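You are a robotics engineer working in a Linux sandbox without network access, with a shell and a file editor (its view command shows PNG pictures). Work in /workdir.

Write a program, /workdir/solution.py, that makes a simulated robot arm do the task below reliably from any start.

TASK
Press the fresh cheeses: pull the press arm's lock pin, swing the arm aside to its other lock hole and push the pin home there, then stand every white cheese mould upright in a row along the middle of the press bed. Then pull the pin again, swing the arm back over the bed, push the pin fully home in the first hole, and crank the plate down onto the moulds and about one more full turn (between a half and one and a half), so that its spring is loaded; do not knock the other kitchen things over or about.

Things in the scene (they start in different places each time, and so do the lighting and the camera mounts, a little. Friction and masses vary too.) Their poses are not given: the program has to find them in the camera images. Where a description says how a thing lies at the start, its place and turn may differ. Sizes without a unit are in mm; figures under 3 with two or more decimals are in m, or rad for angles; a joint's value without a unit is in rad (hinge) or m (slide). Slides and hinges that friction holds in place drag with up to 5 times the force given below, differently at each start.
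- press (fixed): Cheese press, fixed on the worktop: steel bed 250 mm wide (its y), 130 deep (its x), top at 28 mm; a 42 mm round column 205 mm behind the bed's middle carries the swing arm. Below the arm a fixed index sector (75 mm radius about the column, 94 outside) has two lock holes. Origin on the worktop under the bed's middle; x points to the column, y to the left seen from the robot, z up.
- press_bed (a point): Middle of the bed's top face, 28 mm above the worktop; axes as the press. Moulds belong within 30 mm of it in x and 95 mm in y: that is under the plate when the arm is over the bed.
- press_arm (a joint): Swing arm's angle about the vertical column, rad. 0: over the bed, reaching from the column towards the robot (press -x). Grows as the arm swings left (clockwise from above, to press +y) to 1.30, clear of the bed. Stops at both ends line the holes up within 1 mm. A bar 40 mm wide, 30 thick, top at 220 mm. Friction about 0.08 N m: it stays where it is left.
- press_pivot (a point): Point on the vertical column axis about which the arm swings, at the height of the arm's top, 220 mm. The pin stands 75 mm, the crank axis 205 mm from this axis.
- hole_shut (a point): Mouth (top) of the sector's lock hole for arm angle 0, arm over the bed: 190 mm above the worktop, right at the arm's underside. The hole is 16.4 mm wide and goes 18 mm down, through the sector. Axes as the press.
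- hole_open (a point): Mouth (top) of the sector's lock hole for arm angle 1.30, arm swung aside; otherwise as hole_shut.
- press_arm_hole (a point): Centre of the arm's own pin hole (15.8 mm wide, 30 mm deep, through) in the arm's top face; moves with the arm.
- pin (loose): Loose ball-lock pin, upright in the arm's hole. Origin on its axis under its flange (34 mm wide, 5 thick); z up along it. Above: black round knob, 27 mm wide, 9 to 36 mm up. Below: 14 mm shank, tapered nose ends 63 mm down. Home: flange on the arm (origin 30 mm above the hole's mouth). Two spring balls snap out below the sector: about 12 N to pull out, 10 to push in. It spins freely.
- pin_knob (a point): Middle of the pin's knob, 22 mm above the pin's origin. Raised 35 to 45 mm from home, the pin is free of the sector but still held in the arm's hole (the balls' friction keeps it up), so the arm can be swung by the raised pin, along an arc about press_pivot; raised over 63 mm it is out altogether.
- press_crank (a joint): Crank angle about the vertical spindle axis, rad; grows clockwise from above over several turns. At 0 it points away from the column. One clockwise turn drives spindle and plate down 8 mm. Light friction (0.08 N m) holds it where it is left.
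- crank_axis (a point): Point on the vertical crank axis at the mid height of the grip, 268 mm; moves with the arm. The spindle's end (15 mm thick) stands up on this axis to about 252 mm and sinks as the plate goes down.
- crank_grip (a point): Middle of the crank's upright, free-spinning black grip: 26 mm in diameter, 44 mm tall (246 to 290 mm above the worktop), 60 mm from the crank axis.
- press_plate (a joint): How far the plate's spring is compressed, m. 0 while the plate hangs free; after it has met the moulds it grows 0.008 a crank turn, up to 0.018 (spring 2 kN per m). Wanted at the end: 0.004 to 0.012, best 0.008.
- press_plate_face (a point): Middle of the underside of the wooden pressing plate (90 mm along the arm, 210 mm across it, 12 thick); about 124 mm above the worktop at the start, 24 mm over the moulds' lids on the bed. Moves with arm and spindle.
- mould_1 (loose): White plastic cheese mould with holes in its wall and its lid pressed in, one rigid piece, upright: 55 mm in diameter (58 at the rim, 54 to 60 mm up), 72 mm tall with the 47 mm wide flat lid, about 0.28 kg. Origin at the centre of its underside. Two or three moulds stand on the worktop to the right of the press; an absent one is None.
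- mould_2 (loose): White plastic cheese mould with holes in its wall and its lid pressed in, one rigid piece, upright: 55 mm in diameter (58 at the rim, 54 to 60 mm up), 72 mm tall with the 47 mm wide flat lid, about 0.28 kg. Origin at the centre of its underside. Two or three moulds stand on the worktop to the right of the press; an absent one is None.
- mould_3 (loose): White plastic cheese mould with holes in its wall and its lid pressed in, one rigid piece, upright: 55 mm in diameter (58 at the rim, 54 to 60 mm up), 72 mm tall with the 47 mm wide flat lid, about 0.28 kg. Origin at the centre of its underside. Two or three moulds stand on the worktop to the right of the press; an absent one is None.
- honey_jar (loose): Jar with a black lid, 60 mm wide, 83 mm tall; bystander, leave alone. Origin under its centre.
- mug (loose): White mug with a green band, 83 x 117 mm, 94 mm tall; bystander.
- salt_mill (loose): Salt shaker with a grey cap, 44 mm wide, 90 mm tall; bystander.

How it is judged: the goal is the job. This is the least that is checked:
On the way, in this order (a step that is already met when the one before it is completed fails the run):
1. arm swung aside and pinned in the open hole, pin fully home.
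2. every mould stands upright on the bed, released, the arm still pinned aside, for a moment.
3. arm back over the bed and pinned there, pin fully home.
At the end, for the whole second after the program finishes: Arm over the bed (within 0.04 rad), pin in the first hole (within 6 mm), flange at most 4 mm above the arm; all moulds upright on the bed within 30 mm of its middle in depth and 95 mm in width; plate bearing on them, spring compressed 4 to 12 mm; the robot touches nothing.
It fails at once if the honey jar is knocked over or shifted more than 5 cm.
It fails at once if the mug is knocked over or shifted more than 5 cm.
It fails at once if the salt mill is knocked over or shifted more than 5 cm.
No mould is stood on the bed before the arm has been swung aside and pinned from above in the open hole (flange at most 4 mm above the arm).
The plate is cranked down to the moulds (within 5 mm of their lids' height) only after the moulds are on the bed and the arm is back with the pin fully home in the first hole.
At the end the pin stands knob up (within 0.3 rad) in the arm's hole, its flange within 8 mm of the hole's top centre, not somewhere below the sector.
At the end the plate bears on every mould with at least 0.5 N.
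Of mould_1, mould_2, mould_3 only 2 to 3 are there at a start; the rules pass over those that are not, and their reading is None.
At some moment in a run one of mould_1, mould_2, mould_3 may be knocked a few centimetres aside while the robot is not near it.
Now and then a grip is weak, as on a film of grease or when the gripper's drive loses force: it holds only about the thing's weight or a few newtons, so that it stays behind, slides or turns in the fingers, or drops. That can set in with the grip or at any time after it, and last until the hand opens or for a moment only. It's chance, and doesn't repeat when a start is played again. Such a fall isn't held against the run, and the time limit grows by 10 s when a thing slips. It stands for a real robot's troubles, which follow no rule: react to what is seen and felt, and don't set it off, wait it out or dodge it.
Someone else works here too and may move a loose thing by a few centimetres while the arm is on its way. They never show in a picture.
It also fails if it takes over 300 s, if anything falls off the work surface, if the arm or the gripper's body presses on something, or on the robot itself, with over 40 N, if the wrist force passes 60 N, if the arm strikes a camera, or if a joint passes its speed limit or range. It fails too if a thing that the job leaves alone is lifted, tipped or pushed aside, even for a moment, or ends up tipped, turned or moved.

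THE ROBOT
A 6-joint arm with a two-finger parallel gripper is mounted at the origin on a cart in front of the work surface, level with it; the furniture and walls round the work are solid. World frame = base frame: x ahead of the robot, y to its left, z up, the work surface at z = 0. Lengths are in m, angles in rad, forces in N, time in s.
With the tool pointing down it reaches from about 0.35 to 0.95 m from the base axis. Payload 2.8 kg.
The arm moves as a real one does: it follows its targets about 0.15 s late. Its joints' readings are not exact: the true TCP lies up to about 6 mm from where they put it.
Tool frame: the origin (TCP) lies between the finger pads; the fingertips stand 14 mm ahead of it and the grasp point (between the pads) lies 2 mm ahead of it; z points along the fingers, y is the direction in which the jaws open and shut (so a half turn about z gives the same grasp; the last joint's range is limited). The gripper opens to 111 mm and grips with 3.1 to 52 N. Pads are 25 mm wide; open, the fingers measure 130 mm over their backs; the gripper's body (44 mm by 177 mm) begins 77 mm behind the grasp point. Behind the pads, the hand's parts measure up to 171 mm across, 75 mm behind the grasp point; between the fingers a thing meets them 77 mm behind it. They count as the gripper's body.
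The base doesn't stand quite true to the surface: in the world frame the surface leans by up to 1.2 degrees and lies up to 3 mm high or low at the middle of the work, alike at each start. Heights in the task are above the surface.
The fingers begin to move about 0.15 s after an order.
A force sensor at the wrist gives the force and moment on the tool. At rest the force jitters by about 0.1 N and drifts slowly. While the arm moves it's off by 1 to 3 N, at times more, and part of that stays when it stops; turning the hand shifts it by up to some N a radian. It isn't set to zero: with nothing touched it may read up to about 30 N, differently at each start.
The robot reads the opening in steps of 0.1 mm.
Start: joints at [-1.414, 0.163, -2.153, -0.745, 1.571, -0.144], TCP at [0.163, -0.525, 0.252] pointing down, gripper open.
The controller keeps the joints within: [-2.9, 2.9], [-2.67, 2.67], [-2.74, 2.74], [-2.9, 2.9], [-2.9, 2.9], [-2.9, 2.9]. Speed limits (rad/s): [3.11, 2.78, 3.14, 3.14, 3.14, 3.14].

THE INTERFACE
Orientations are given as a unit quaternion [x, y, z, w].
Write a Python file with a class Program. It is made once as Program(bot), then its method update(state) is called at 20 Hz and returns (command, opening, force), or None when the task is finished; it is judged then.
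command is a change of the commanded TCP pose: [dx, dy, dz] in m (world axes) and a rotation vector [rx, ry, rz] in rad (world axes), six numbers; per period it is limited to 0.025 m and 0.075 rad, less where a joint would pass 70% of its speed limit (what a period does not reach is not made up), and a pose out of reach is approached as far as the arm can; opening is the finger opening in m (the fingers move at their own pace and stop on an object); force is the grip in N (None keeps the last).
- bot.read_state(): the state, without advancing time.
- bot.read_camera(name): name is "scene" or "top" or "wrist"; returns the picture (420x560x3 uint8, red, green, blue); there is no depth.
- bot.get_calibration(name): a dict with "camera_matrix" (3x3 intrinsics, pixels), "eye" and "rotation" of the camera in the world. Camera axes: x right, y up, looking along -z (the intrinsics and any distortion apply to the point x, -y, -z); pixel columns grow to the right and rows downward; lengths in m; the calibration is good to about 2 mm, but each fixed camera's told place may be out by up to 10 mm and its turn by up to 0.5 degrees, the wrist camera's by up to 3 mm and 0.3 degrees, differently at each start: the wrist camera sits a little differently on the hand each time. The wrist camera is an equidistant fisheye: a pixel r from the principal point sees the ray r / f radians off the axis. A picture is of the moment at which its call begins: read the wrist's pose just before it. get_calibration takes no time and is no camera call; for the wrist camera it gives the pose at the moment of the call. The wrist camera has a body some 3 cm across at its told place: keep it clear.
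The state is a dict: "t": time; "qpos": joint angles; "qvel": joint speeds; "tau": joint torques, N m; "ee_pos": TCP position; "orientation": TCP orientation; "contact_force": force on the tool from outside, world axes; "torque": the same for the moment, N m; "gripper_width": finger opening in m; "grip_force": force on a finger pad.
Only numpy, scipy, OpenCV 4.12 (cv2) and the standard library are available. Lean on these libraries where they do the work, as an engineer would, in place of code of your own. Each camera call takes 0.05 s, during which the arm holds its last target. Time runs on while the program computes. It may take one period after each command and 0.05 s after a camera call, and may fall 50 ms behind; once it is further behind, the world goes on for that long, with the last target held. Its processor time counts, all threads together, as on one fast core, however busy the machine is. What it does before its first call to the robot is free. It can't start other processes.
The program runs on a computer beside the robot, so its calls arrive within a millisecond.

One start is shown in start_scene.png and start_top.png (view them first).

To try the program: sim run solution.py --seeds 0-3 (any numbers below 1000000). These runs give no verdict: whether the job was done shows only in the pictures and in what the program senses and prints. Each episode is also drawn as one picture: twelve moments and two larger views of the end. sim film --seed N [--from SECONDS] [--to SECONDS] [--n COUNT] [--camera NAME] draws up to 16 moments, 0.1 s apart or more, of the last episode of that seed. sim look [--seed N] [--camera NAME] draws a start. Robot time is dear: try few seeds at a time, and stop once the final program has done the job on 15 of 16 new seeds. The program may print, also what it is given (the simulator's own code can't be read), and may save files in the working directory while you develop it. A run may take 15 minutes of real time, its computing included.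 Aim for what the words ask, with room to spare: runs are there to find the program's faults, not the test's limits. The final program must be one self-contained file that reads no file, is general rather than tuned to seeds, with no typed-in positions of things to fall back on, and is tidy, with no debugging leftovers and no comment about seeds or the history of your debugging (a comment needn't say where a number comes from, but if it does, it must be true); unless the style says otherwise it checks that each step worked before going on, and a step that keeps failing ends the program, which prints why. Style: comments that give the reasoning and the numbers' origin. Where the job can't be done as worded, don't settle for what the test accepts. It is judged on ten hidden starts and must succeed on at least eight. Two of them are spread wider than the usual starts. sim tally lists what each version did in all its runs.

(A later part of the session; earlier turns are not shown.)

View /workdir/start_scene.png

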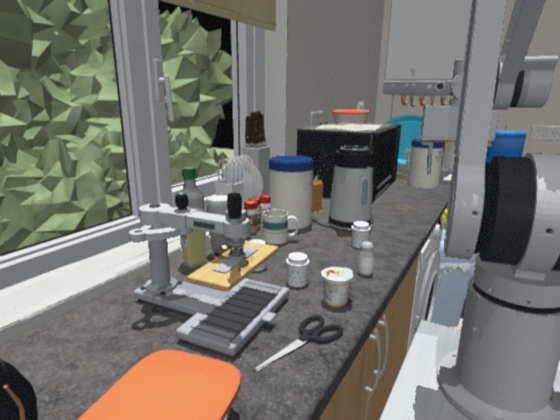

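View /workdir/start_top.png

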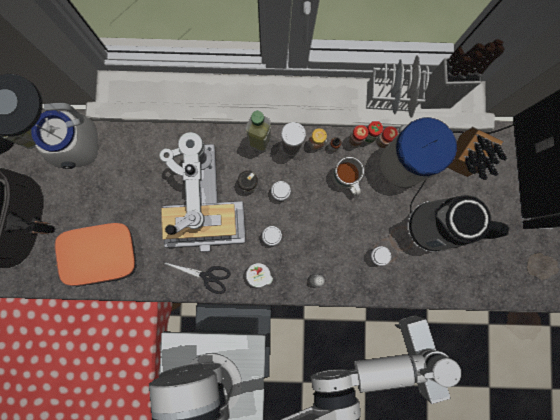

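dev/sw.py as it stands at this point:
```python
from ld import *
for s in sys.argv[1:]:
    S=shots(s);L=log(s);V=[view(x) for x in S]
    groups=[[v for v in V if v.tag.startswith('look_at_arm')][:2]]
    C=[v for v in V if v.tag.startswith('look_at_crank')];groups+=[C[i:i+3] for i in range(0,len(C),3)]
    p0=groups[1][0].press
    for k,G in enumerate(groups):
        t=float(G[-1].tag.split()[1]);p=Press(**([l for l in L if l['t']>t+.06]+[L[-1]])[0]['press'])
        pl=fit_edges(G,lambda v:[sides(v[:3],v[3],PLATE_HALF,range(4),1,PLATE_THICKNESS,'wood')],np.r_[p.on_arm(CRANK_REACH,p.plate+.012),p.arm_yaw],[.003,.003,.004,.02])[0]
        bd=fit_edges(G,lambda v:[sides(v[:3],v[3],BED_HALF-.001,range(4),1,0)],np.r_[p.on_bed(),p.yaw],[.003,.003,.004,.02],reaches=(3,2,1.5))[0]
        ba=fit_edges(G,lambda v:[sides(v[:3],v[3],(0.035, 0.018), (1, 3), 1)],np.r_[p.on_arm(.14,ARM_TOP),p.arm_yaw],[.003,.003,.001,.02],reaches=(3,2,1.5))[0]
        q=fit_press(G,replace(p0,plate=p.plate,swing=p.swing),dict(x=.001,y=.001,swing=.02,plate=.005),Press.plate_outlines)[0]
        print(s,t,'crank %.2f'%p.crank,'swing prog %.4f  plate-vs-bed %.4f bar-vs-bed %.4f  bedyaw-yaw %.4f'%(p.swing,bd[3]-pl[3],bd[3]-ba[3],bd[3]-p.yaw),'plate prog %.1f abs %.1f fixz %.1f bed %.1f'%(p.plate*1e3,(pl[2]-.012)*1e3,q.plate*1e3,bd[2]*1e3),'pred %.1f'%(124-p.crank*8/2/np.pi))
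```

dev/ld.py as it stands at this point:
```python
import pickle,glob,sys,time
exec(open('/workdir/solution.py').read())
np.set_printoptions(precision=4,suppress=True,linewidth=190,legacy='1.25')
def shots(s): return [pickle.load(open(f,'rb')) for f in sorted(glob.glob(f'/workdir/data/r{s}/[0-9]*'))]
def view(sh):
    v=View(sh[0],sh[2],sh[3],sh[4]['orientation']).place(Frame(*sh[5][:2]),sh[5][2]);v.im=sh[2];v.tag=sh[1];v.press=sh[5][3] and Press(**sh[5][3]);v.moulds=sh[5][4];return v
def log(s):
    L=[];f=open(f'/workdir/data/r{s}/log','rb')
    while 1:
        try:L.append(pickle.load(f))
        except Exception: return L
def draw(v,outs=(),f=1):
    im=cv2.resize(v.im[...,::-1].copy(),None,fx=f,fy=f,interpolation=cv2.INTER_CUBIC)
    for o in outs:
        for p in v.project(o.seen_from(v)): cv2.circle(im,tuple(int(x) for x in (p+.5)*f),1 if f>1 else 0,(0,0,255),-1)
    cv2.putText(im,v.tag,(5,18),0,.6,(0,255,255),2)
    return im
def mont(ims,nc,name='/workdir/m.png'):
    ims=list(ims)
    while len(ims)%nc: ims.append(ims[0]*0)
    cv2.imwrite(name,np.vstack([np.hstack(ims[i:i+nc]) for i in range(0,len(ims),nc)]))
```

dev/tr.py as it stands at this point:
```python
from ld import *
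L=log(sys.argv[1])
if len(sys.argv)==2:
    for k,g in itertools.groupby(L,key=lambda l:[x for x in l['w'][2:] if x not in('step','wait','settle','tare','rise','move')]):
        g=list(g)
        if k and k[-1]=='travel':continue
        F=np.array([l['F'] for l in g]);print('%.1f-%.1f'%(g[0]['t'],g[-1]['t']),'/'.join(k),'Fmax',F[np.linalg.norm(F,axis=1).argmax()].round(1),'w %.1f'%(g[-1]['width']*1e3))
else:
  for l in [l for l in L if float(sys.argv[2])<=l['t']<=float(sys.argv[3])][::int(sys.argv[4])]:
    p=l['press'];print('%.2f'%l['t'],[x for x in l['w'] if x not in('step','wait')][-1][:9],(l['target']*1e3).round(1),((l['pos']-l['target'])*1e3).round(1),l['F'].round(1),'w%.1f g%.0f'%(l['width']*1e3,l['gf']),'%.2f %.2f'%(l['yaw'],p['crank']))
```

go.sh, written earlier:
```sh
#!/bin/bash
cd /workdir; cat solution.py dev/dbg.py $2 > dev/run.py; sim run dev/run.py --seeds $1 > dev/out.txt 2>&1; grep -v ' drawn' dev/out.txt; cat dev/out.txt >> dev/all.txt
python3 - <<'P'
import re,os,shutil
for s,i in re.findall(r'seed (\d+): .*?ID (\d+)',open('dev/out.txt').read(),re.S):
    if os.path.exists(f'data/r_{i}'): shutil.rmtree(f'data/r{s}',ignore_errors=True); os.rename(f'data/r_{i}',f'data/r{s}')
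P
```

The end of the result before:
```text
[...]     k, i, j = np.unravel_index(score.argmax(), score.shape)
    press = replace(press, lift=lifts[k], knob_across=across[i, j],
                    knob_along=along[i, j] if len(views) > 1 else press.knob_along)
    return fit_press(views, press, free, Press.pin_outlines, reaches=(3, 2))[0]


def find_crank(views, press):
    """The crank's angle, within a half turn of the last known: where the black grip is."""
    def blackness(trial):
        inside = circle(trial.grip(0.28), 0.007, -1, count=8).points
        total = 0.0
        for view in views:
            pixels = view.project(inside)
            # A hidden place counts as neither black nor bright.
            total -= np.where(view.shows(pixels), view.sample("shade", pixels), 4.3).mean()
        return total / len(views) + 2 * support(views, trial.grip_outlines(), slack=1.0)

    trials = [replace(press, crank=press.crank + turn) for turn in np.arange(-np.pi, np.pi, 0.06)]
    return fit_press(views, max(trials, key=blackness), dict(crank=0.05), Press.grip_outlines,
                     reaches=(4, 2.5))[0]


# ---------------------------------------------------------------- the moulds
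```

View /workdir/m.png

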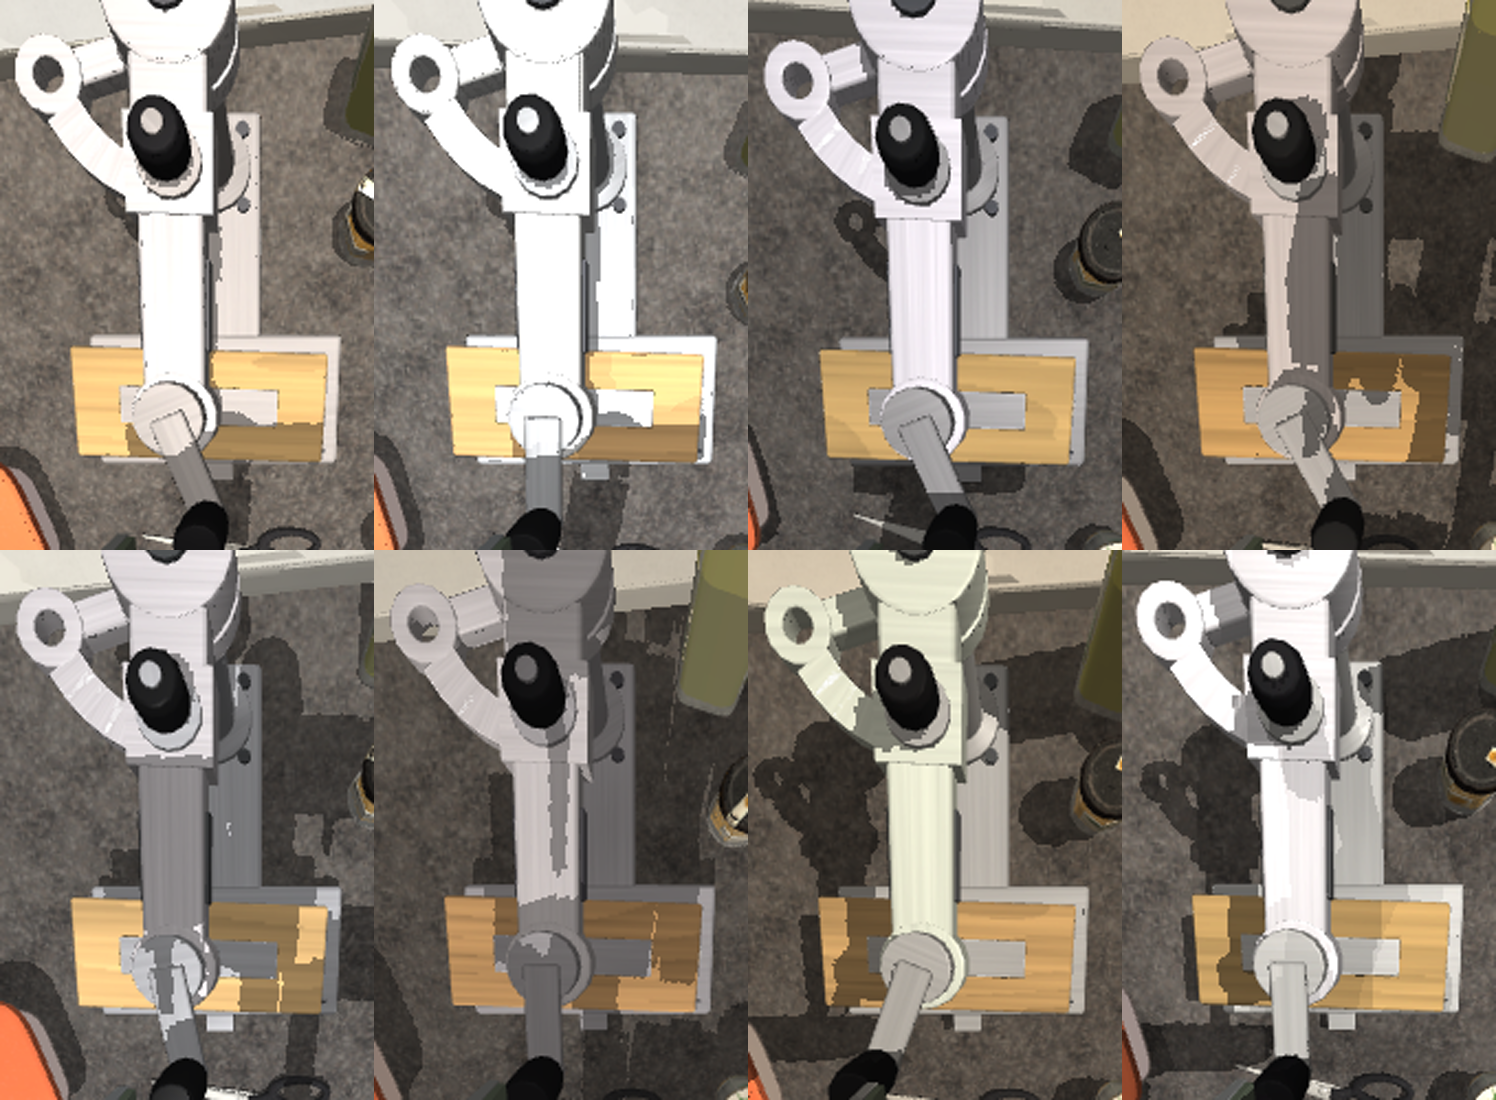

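```bash
cd /workdir/dev && python3 sw.py 23 24 6 100 101 102 2>&1 | cut -c1-130; cd ..; python3 - <<'P'
import sys; sys.path.insert(0,'dev')
from ld import *
for s in ['100','102','24']:
    L=log(s); print(s, L[-1].keys()); break
P
```

```text
23 31.0 crank 0.00 swing prog 0.0010  plate-vs-bed -0.0005 bar-vs-bed 0.0026  bedyaw-yaw -0.0016 plate prog 122.2 abs 124.0 fixz 1
23 139.7 crank 0.88 swing prog 0.0102  plate-vs-bed 0.0094 bar-vs-bed 0.0121  bedyaw-yaw -0.0020 plate prog 123.1 abs 123.4 fixz 1
23 169.4 crank 25.08 swing prog 0.0340  plate-vs-bed 0.0316 bar-vs-bed 0.0349  bedyaw-yaw -0.0016 plate prog 100.5 abs 100.0 fixz 
24 33.5 crank 0.00 swing prog -0.0020  plate-vs-bed -0.0019 bar-vs-bed 0.0032  bedyaw-yaw -0.0001 plate prog 123.3 abs 122.6 fixz 
24 172.2 crank 0.99 swing prog 0.0088  plate-vs-bed 0.0082 bar-vs-bed 0.0063  bedyaw-yaw -0.0006 plate prog 123.2 abs 122.7 fixz 1
24 201.7 crank 24.91 swing prog 0.0316  plate-vs-bed 0.0334 bar-vs-bed 0.0284  bedyaw-yaw 0.0032 plate prog 100.3 abs 99.9 fixz 10
6 32.7 crank 0.00 swing prog 0.0013  plate-vs-bed -0.0008 bar-vs-bed 0.0232  bedyaw-yaw 0.0006 plate prog 122.7 abs 123.7 fixz 122
6 140.9 crank 0.69 swing prog 0.0135  plate-vs-bed 0.0102 bar-vs-bed 0.0119  bedyaw-yaw -0.0011 plate prog 122.7 abs 123.4 fixz 12
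6 171.0 crank 25.14 swing prog 0.0339  plate-vs-bed 0.0311 bar-vs-bed 0.0354  bedyaw-yaw 0.0008 plate prog 99.2 abs 100.0 fixz 99.
100 31.1 crank 0.00 swing prog 0.0008  plate-vs-bed 0.0007 bar-vs-bed -0.0002  bedyaw-yaw 0.0004 plate prog 120.9 abs 122.3 fixz 1
100 153.7 crank 0.74 swing prog 0.0078  plate-vs-bed 0.0077 bar-vs-bed 0.0098  bedyaw-yaw -0.0005 plate prog 121.6 abs 122.1 fixz 
100 182.8 crank 24.33 swing prog 0.0339  plate-vs-bed 0.0335 bar-vs-bed 0.0338  bedyaw-yaw -0.0002 plate prog 97.6 abs 98.8 fixz 9
101 31.0 crank 0.00 swing prog 0.0002  plate-vs-bed -0.0035 bar-vs-bed 0.0099  bedyaw-yaw -0.0016 plate prog 120.8 abs 122.0 fixz 
101 183.1 crank 1.88 swing prog 0.0111  plate-vs-bed 0.0073 bar-vs-bed -0.0066  bedyaw-yaw -0.0032 plate prog 120.2 abs 121.4 fixz
101 212.0 crank 24.75 swing prog 0.0342  plate-vs-bed 0.0316 bar-vs-bed 0.0201  bedyaw-yaw -0.0012 plate prog 99.0 abs 99.9 fixz 9
102 31.5 crank 0.00 swing prog -0.0001  plate-vs-bed -0.0016 bar-vs-bed 0.0089  bedyaw-yaw 0.0024 plate prog 121.7 abs 121.8 fixz 
102 164.8 crank 2.00 swing prog 0.0080  plate-vs-bed 0.0062 bar-vs-bed 0.0068  bedyaw-yaw -0.0005 plate prog 121.6 abs 121.6 fixz 
102 193.7 crank 25.01 swing prog 0.0312  plate-vs-bed 0.0310 bar-vs-bed 0.0329  bedyaw-yaw 0.0028 plate prog 99.9 abs 100.1 fixz 9
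100 dict_keys(['t', 'w', 'target', 'pos', 'F', 'width', 'gf', 'yaw', 'q', 'opening', 'press', 'moulds'])
```

```bash
cd /workdir && sim run solution.py --seeds 208-211 2>&1 | tee -a dev/final.txt; sim tally | tail -1
```

```text
seed 208: ran (57.1 s, 4.8 s of it while the program computed)
  peaks (forces smoothed over 0.04 s; joint_speed as a share of its limit): {'wrist_N': 30.13, 'joint_speed': 0.4}; upsets: ['mould_1 knocked at 33.4 s']
  printed:
      26.3 s  found the press and 3 moulds
      52.5 s  the pin did not go home
      55.3 s  arm pinned at 1.301 rad, pin 0.0 mm from home
      55.3 s  stopped: there is no room for the fingers beside a mould
seed 209: ran (169.98 s, 8.03 s of it while the program computed)
  peaks (forces smoothed over 0.04 s; joint_speed as a share of its limit): {'wrist_N': 25.28, 'joint_speed': 0.4}
  printed:
      26.2 s  found the press and 3 moulds
      55.6 s  arm pinned at 1.305 rad, pin 0.0 mm from home
     106.8 s  the moulds stand in a row
     132.9 s  arm pinned at 0.010 rad, pin 0.0 mm from home
     136.8 s  plate at 125.9 mm, spring at 0.0 mm
     168.3 s  plate at 99.5 mm, spring at 7.3 mm
     168.3 s  done
seed 210: ran (202.71 s, 9.91 s of it while the program computed)
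  peaks (forces smoothed over 0.04 s; joint_speed as a share of its limit): {'wrist_N': 24.55, 'joint_speed': 0.41}; upsets: ['mould_2 knocked at 45.2 s', 'mould_1 was moved 23 mm at 98.9 s']
  printed:
      26.0 s  found the press and 3 moulds
      54.2 s  arm pinned at 1.306 rad, pin 0.0 mm from home
      56.4 s  a mould was moved against something: mapping the worktop again
     131.1 s  the moulds stand in a row
     142.0 s  the pin slipped in the fingers
     168.2 s  arm pinned at -0.002 rad, pin 0.0 mm from home
     171.9 s  plate at 122.1 mm, spring at 0.0 mm
     201.0 s  plate at 99.6 mm, spring at 7.2 mm
     201.0 s  done
seed 211: ran (155.87 s, 5.17 s of it while the program computed)
  peaks (forces smoothed over 0.04 s; joint_speed as a share of its limit): {'wrist_N': 24.07, 'joint_speed': 0.41}; upsets: ['mould_3 knocked at 30.0 s', 'mould_1 was moved 22 mm at 56.3 s']
  printed:
      26.1 s  found the press and 2 moulds
      53.1 s  arm pinned at 1.302 rad, pin 0.0 mm from home
      91.5 s  the moulds stand in a row
     117.7 s  arm pinned at 0.011 rad, pin 0.0 mm from home
     121.8 s  plate at 126.7 mm, spring at 0.0 mm
     154.3 s  plate at 100.1 mm, spring at 7.9 mm
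     154.3 s  done
seed 208 drawn, picture: /workdir/pics/film_33_208.png
seed 209 drawn, picture: /workdir/pics/film_33_209.png
seed 210 drawn, picture: /workdir/pics/film_33_210.png
seed 211 drawn, picture: /workdir/pics/film_33_211.png
4 run
version 12, solution.py as it stands: 12 runs, on seeds 200-211; peak wrist force 33 N, highest fall 0 mm, largest shift of a thing to be left alone 0 mm
```

View /workdir/pics/film_33_208.png

```bash
cd /workdir && python3 -c "
import cv2,numpy as np
ims=[]
for f in ['33_209','33_210','33_211']:
    im=cv2.imread(f'pics/film_{f}.png')
    ims.append(np.hstack([cv2.resize(np.vstack([im[225:450,900:],im[450:675,900:]]),(300,450)),im[675:]]))
cv2.imwrite('m.png',np.vstack(ims))"; cat dev/dbg.py; cat dev/audit.py
```

View /workdir/m.png

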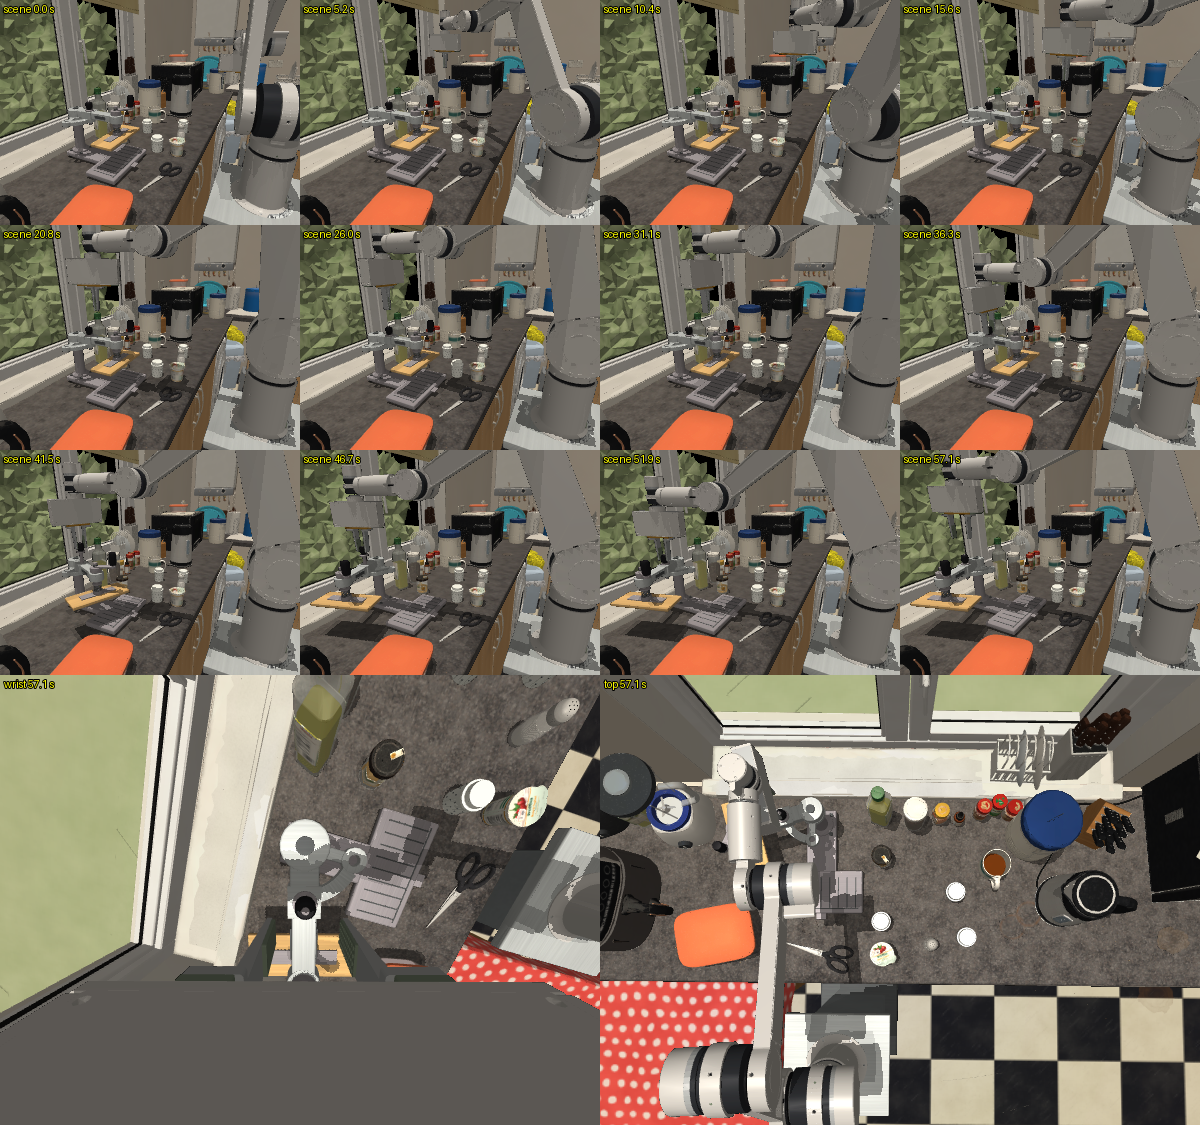

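```text

# ---- development wrapper
import pickle as _pk, sys as _sys, traceback as _tb, os as _os
np.set_printoptions(precision=4,suppress=True,linewidth=170)
_P=Program
def _where(g):
    n=[]
    while g is not None and hasattr(g,'gi_code'): n.append(g.gi_code.co_name); g=g.gi_yieldfrom
    return n
class Program(_P):
    def __init__(s,bot):
        super().__init__(bot); s.bot=bot; s.n=0
        s.name='%05d'%int(bot.get_calibration('top')['eye'][0]*1e6%1e5); print('ID',s.name)
        s.dir='/workdir/data/r_'+s.name; _os.makedirs(s.dir,exist_ok=True); s.f=open(s.dir+'/log','wb')
        def look(arm,name='wrist'):
            st=bot.read_state();c=bot.get_calibration(name);im=bot.read_camera(name)
            tag=_sys._getframe(1).f_code.co_name
            with open(s.dir+'/%03d'%s.n,'wb') as f: _pk.dump((name,'%s %.1f'%(tag,st['t']),im,c,st,(arm.frame.axes,arm.frame.origin,arm.mount,s.press and dict(s.press.__dict__),[m.copy() for m in s.moulds])),f)
            s.n+=1
            return View(name,im,c,st['orientation']).place(arm.frame,arm.mount)
        Arm.look=look
    def update(s,st):
        try: r=super().update(st)
        except Exception:
            _tb.print_exc(file=_sys.stdout); r=None
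        a=s.arm; w=_where(s.job)
        _pk.dump(dict(t=st['t'],w=w,target=a.target,pos=a.position,F=a.force,width=a.width,gf=st['grip_force'],yaw=a.yaw,q=st['qpos'],opening=a.opening,press=s.press and dict(s.press.__dict__),moulds=[m.copy() for m in s.moulds]),s.f); s.f.flush()
        if s.room and not hasattr(s,'sv'): s.sv=1; np.save(s.dir+'/room.npy',s.room.distance.astype(np.float16))
        if EXTRA and r is not None and w[-2:]==['wait','step'] and 'settle' in w and st['t']-getattr(s,'tx',0)>5 and s.room:
            s.tx=st['t']; a.look('top'); a.look('scene')
        if r is None: a.look('top'); a.look('scene')
        return r
EXTRA=False
from ld import *
rows=[]
for s in sys.argv[1:]:
    S=shots(s);L=log(s);a,b,c=view(S[0]),view(S[-2]),view(S[-1])
    p=Press(**L[-1]['press']);y=Press(**[l for l in L if l['press'] and l['t']>27][0]['press']).on_bed()[1]
    crop=lambda v:cv2.resize(v.im[105:315,140:460,::-1].copy(),(480,315),interpolation=cv2.INTER_CUBIC)
    A,B=crop(a),crop(b);B=cv2.convertScaleAbs(B,alpha=A[:,250:].mean()/B[:,250:].mean())
    q=c.project(p.on_bed(.05)+.1*UP).astype(int);C=cv2.resize(c.im[max(q[1]-95,0):max(q[1]-95,0)+190,q[0]-90:q[0]+170,::-1].copy(),(431,315),interpolation=cv2.INTER_CUBIC)
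    D=np.load(f'data/r{s}/room.npy').astype(np.float32);g=Grid((0.2,y-.85),(.88,y+.17),.0025)
    M=cv2.cvtColor((np.clip(D[2]/.035,0,1)*130+60*(D[2]>0)+60*(D[8]>0)).astype(np.uint8),8)
    ix=lambda P:tuple(g.index(P)[::-1].astype(int).tolist())
    for l0,l in zip(L,L[1:]):
        if 'shift_mould' in l['w'] and .05<l['width']<.058 and l['gf']>1: cv2.circle(M,ix(l['pos']),1,(255,0,0) if l['pos'][2]<.13 else (0,160,0) if l['pos'][2]<.2 else (0,0,255),-1)
        if 'shift_mould' in l['w'] and 'close' in l['w'] and 'close' not in l0['w']:
            P=Room.hand(l0['opening']);Cc=l['pos']+P[:,:1]*heading(l['yaw'])+P[:,1:2]*heading(l['yaw']-np.pi/2)
            for cc,pp in list(zip(Cc,P))[:-1]: cv2.circle(M,ix(cc),int(pp[3]/.0025),(0,0,255))
    M=cv2.resize(M[::-1,::-1],(440,315));cv2.putText(A,s,(5,20),0,.7,(0,255,255),2)
    rows.append(np.hstack([A,B,C,M]))
    print(s,'bed coords mm',[(p.bed_coordinates(m)*1e3).round(0).tolist() for m in L[-1]['moulds']],'swing %.3f'%p.swing,'crank0 %.2f'%[l for l in L if 'turn_crank' in l['w']][0]['press']['crank'] if any('turn_crank' in l['w'] for l in L) else '')
cv2.imwrite('m.png',np.vstack(rows))
```

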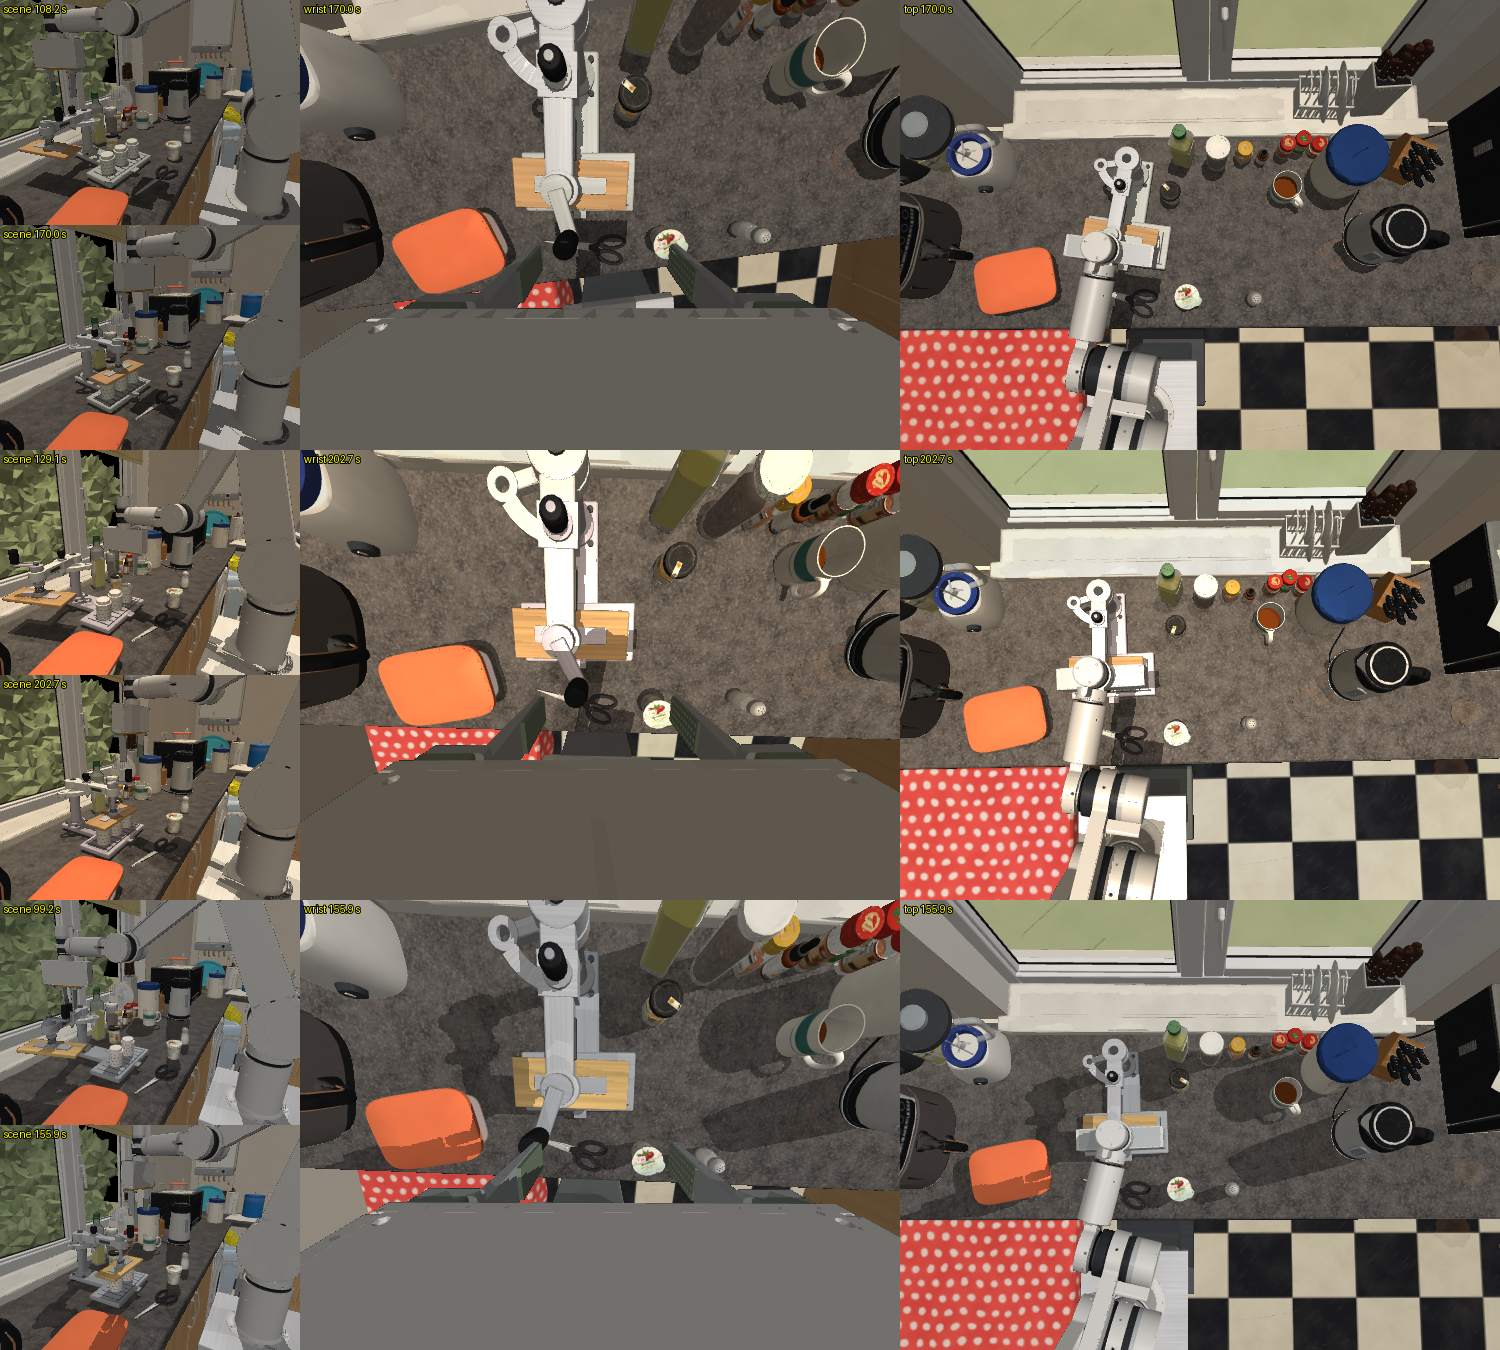

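```bash
cd /workdir && dev/go.sh 208; python3 dev/tr.py 208 47 53.5 2 | head -70
```

```text
seed 208: ran (55.48 s, 3.82 s of it while the program computed)
  peaks (forces smoothed over 0.04 s; joint_speed as a share of its limit): {'wrist_N': 22.5, 'joint_speed': 0.4}; upsets: ['mould_1 knocked at 33.4 s']
  printed:
    ID 25726
      26.3 s  found the press and 3 moulds
      53.6 s  arm pinned at 1.301 rad, pin 0.0 mm from home
      53.6 s  stopped: there is no room for the fingers beside a mould
1 run
47.01 press_dow [699.  121.4 276.4] [0.4 0.7 2.6] [ 0.9 -0.7  0.2] w25.6 g40 -1.29 0.00
47.11 press_dow [699.  121.3 275.2] [0.3 0.7 3.3] [ 0.7 -0.3 -0.1] w25.6 g40 -1.29 0.00
47.21 press_dow [699.1 121.3 274. ] [0.  0.7 4. ] [ 1.1 -0.6 -0.3] w25.6 g40 -1.29 0.00
47.31 press_dow [699.1 121.3 272.8] [-0.   0.7  4.9] [ 0.9 -0.4  0.5] w25.6 g40 -1.29 0.00
47.41 press_dow [699.1 121.3 271.6] [-0.   0.7  5.9] [ 0.5 -0.9  0.2] w25.6 g40 -1.29 0.00
47.51 press_dow [699.1 121.3 270.4] [0.  0.7 6.5] [ 0.1 -0.9  1.7] w25.6 g40 -1.29 0.00
47.61 press_dow [699.2 121.2 269.2] [0.  0.8 5.5] [ 0.6 -0.5  1.7] w25.6 g40 -1.29 0.00
47.71 press_dow [699.2 121.2 268. ] [-0.   0.8  4.1] [ 0.6 -0.2  1.6] w25.6 g40 -1.29 0.00
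47.81 press_dow [699.2 121.2 266.8] [-0.3  0.8  3.1] [ 1.3 -0.2 -0.8] w25.6 g40 -1.29 0.00
47.91 press_dow [699.3 121.2 265.6] [-0.5  0.8  2.6] [ 1.1 -0.4 -0.7] w25.6 g40 -1.29 0.00
48.01 press_dow [699.3 121.2 264.4] [-0.3  0.9  2.8] [ 0.5 -0.7  0.5] w25.6 g40 -1.29 0.00
48.11 press_dow [699.3 121.1 263.2] [-0.2  0.9  3. ] [ 0.5 -0.7  0.4] w25.6 g40 -1.29 0.00
48.21 press_dow [699.4 121.2 262. ] [-0.1  0.4  3.1] [0.4 0.6 0.7] w25.6 g40 -1.29 0.00
48.31 press_dow [699.4 121.2 260.8] [-0.  -0.2  3. ] [0.  0.6 0.6] w25.6 g40 -1.29 0.00
48.41 press_dow [699.4 121.2 259.6] [ 0.  -0.4  2.9] [0.1 0.6 0.5] w25.6 g40 -1.29 0.00
48.51 press_dow [699.4 121.2 258.4] [ 0.  -0.5  2.9] [-0.   0.6  0.6] w25.6 g40 -1.29 0.00
48.61 press_dow [699.4 121.3 257.2] [ 0.1 -0.5  2.9] [-0.1  0.7  0.8] w25.6 g40 -1.29 0.00
48.71 press_dow [699.4 121.3 256. ] [ 0.1 -0.5  3. ] [0.  1.  1.2] w25.6 g40 -1.29 0.00
48.81 press_dow [699.4 121.3 254.8] [ 0.1 -0.5  2.9] [-0.2  0.7  0.9] w25.6 g40 -1.29 0.00
48.91 press_dow [699.4 121.4 253.6] [ 0.1 -0.6  2.9] [0.1 1.  0.5] w25.6 g40 -1.29 0.00
49.01 press_dow [699.4 121.4 252.4] [ 0.1 -0.6  2.9] [0.  1.3 0.5] w25.6 g40 -1.29 0.00
49.11 press_dow [699.4 121.5 251.2] [ 0.1 -0.7  3. ] [0.5 1.3 0.5] w25.6 g40 -1.29 0.00
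49.21 press_dow [699.4 121.6 250. ] [ 0.1 -0.7  2.9] [1.  2.1 0.2] w25.6 g40 -1.29 0.00
49.31 press_dow [699.5 121.7 248.8] [-0.1 -0.8  2.6] [ 2.3  2.9 -1.8] w25.6 g40 -1.29 0.00
49.41 press_dow [699.5 121.8 247.6] [-0.2 -0.9  2.4] [ 1.6  2.6 -1.5] w25.6 g40 -1.29 0.00
49.51 press_dow [699.6 121.9 246.4] [-0.1 -1.   2.7] [ 0.8  2.1 -1.2] w25.6 g40 -1.29 0.00
49.61 press_dow [699.5 122.  245.3] [ 0.5 -1.1  3.4] [-2.1  1.   5. ] w25.6 g40 -1.29 0.00
49.71 press_dow [699.3 122.  244.7] [ 1.2 -1.1  4. ] [-6.7  1.5 12.7] w25.6 g40 -1.29 0.00
49.81 press_dow [699.1 122.1 248.6] [ 1.6 -1.1  0. ] [-10.4   2.3  17.6] w25.6 g40 -1.29 0.00
49.91 relax [698.7 122.1 249.3] [ 2.1 -1.2 -0.8] [-11.3   2.3  19.1] w25.6 g40 -1.29 0.00
50.01 relax [698.3 122.2 250.1] [ 2.5 -1.3 -1.5] [-10.8   2.4  19.3] w25.6 g40 -1.29 0.00
50.11 relax [697.8 122.3 250.9] [ 2.9 -1.3 -2.3] [-10.3   2.3  19.1] w25.6 g40 -1.29 0.00
50.21 relax [697.4 122.4 251.6] [ 3.4 -1.5 -3.1] [-10.5   2.5  18.9] w25.6 g40 -1.29 0.00
50.31 release [697.4 122.4 251.6] [ 3.  -1.5 -2.9] [-0.9  1.8  7.5] w25.6 g40 -1.29 0.00
50.41 release [697.4 122.4 251.6] [ 2.7 -1.6 -2.9] [0.3 1.8 4.9] w25.6 g40 -1.29 0.00
50.51 release [697.4 122.4 251.6] [ 1.9 -1.7 -3.7] [ 0.5 -0.1 -0.8] w33.3 g0 -1.29 0.00
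50.61 release [697.4 122.4 251.6] [ 1.2 -1.7 -2.9] [ 0.6 -0.2 -0.3] w45.0 g0 -1.29 0.00
50.71 move [697.4 122.4 252.7] [ 1.  -1.7 -2.1] [0.2 0.3 0. ] w53.5 g0 -1.29 0.00
50.81 move [697.4 122.4 260.3] [ 0.6 -1.7 -8.4] [0.4 0.  0.1] w54.8 g0 -1.29 0.00
50.91 move [697.4 122.4 273.2] [ -1.2  -1.9 -20.8] [ 0.1  0.1 -0.5] w54.9 g0 -1.29 0.00
51.01 move [697.4 122.4 289.2] [ -3.5  -2.  -32.1] [-0.1 -1.  -1.9] w54.9 g0 -1.29 0.00
51.11 move [697.4 122.4 305.7] [ -2.   -2.  -33.7] [ 0.5 -0.5 -0.9] w54.9 g0 -1.29 0.00
51.21 move [697.4 122.4 320.4] [ -1.4  -2.  -31.8] [-0.4 -0.2  0.2] w54.9 g0 -1.29 0.00
51.31 move [697.4 122.4 330.9] [ -1.2  -2.  -26. ] [ 0.2 -0.4  0.4] w54.9 g0 -1.29 0.00
51.41 move [697.4 122.4 335. ] [ -1.1  -2.1 -15.7] [ 0.4  0.1 -0.5] w54.9 g0 -1.29 0.00
51.51 move [696.3 126.8 335. ] [ 0.4 -6.4 -5.3] [ 0.4 -0.   0.5] w54.9 g0 -1.29 0.00
51.61 move [693.3 138.1 335. ] [  3.6 -16.8  -0.9] [ 0.8 -0.6  0.4] w54.9 g0 -1.29 0.00
51.71 move [689.1 153.9 335. ] [  6.3 -26.7  -1. ] [ 0.4 -0.7 -0.8] w54.9 g0 -1.29 0.00
51.81 move [684.4 171.6 335. ] [  8.6 -32.5  -0.7] [ 1.8 -1.5 -0.5] w54.9 g0 -1.29 0.00
51.91 move [679.9 188.7 335. ] [  9.6 -33.6   1. ] [ 0.9 -0.8  0.2] w54.9 g0 -1.29 0.00
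52.01 move [676.2 202.6 335. ] [  9.  -29.9   2.3] [ 1.4 -0.3  0.6] w54.9 g0 -1.29 0.00
52.11 move [674.1 210.8 335. ] [  6.8 -21.7   2.5] [0.3 0.  0.3] w54.9 g0 -1.29 0.00
52.21 settle [673.8 211.9 335. ] [  3.4 -10.    2.5] [-0.3 -0.7  0.2] w54.9 g0 -1.29 0.00
52.31 settle [673.8 211.9 335. ] [ 1.2 -2.7  2.5] [ 0.2  0.4 -0.6] w54.9 g0 -1.29 0.00
52.41 settle [673.8 211.9 335. ] [ 0.6 -0.9  2.5] [ 0.5  0.  -0.2] w54.9 g0 -1.29 0.00
52.56 move [674.1 210.9 335. ] [0.3 0.3 2.5] [ 0.  -0.2 -0.3] w54.9 g0 -1.29 0.00
52.66 move [676.2 203.5 335. ] [-1.8  7.7  2.5] [ 0.3 -0.  -0.2] w54.9 g0 -1.29 0.00
52.76 move [679.9 190.7 335. ] [-5.5 20.5  2.5] [ 0.1  0.6 -0.3] w54.9 g0 -1.29 0.00
52.86 move [684.4 174.8 335. ] [-8.6 31.3  2.3] [ 0.6  1.6 -0.1] w54.9 g0 -1.29 0.00
52.96 move [689.3 157.7 335. ] [-9.9 34.7  1.8] [0.5 1.  0.9] w54.9 g0 -1.29 0.00
53.06 move [693.9 141.8 335. ] [-9.7 33.1  1.8] [ 0.8  0.4 -0.4] w54.9 g0 -1.29 0.00
53.16 move [697.6 129.  335. ] [-9.1 28.   1.6] [ 0.5 -0.4  0.1] w54.9 g0 -1.29 0.00
53.26 move [699.7 121.6 335. ] [-8.1 19.5 -1. ] [ 0.5  0.6 -0.6] w54.9 g0 -1.29 0.00
53.36 settle [700.  120.6 335. ] [-4.4  8.5 -1.6] [ 1.4  0.2 -0.4] w54.9 g0 -1.29 0.00
53.46 settle [700.  120.6 335. ] [-1.7  2.1 -1.1] [ 0.2 -0.5 -0.4] w54.9 g0 -1.29 0.00
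```

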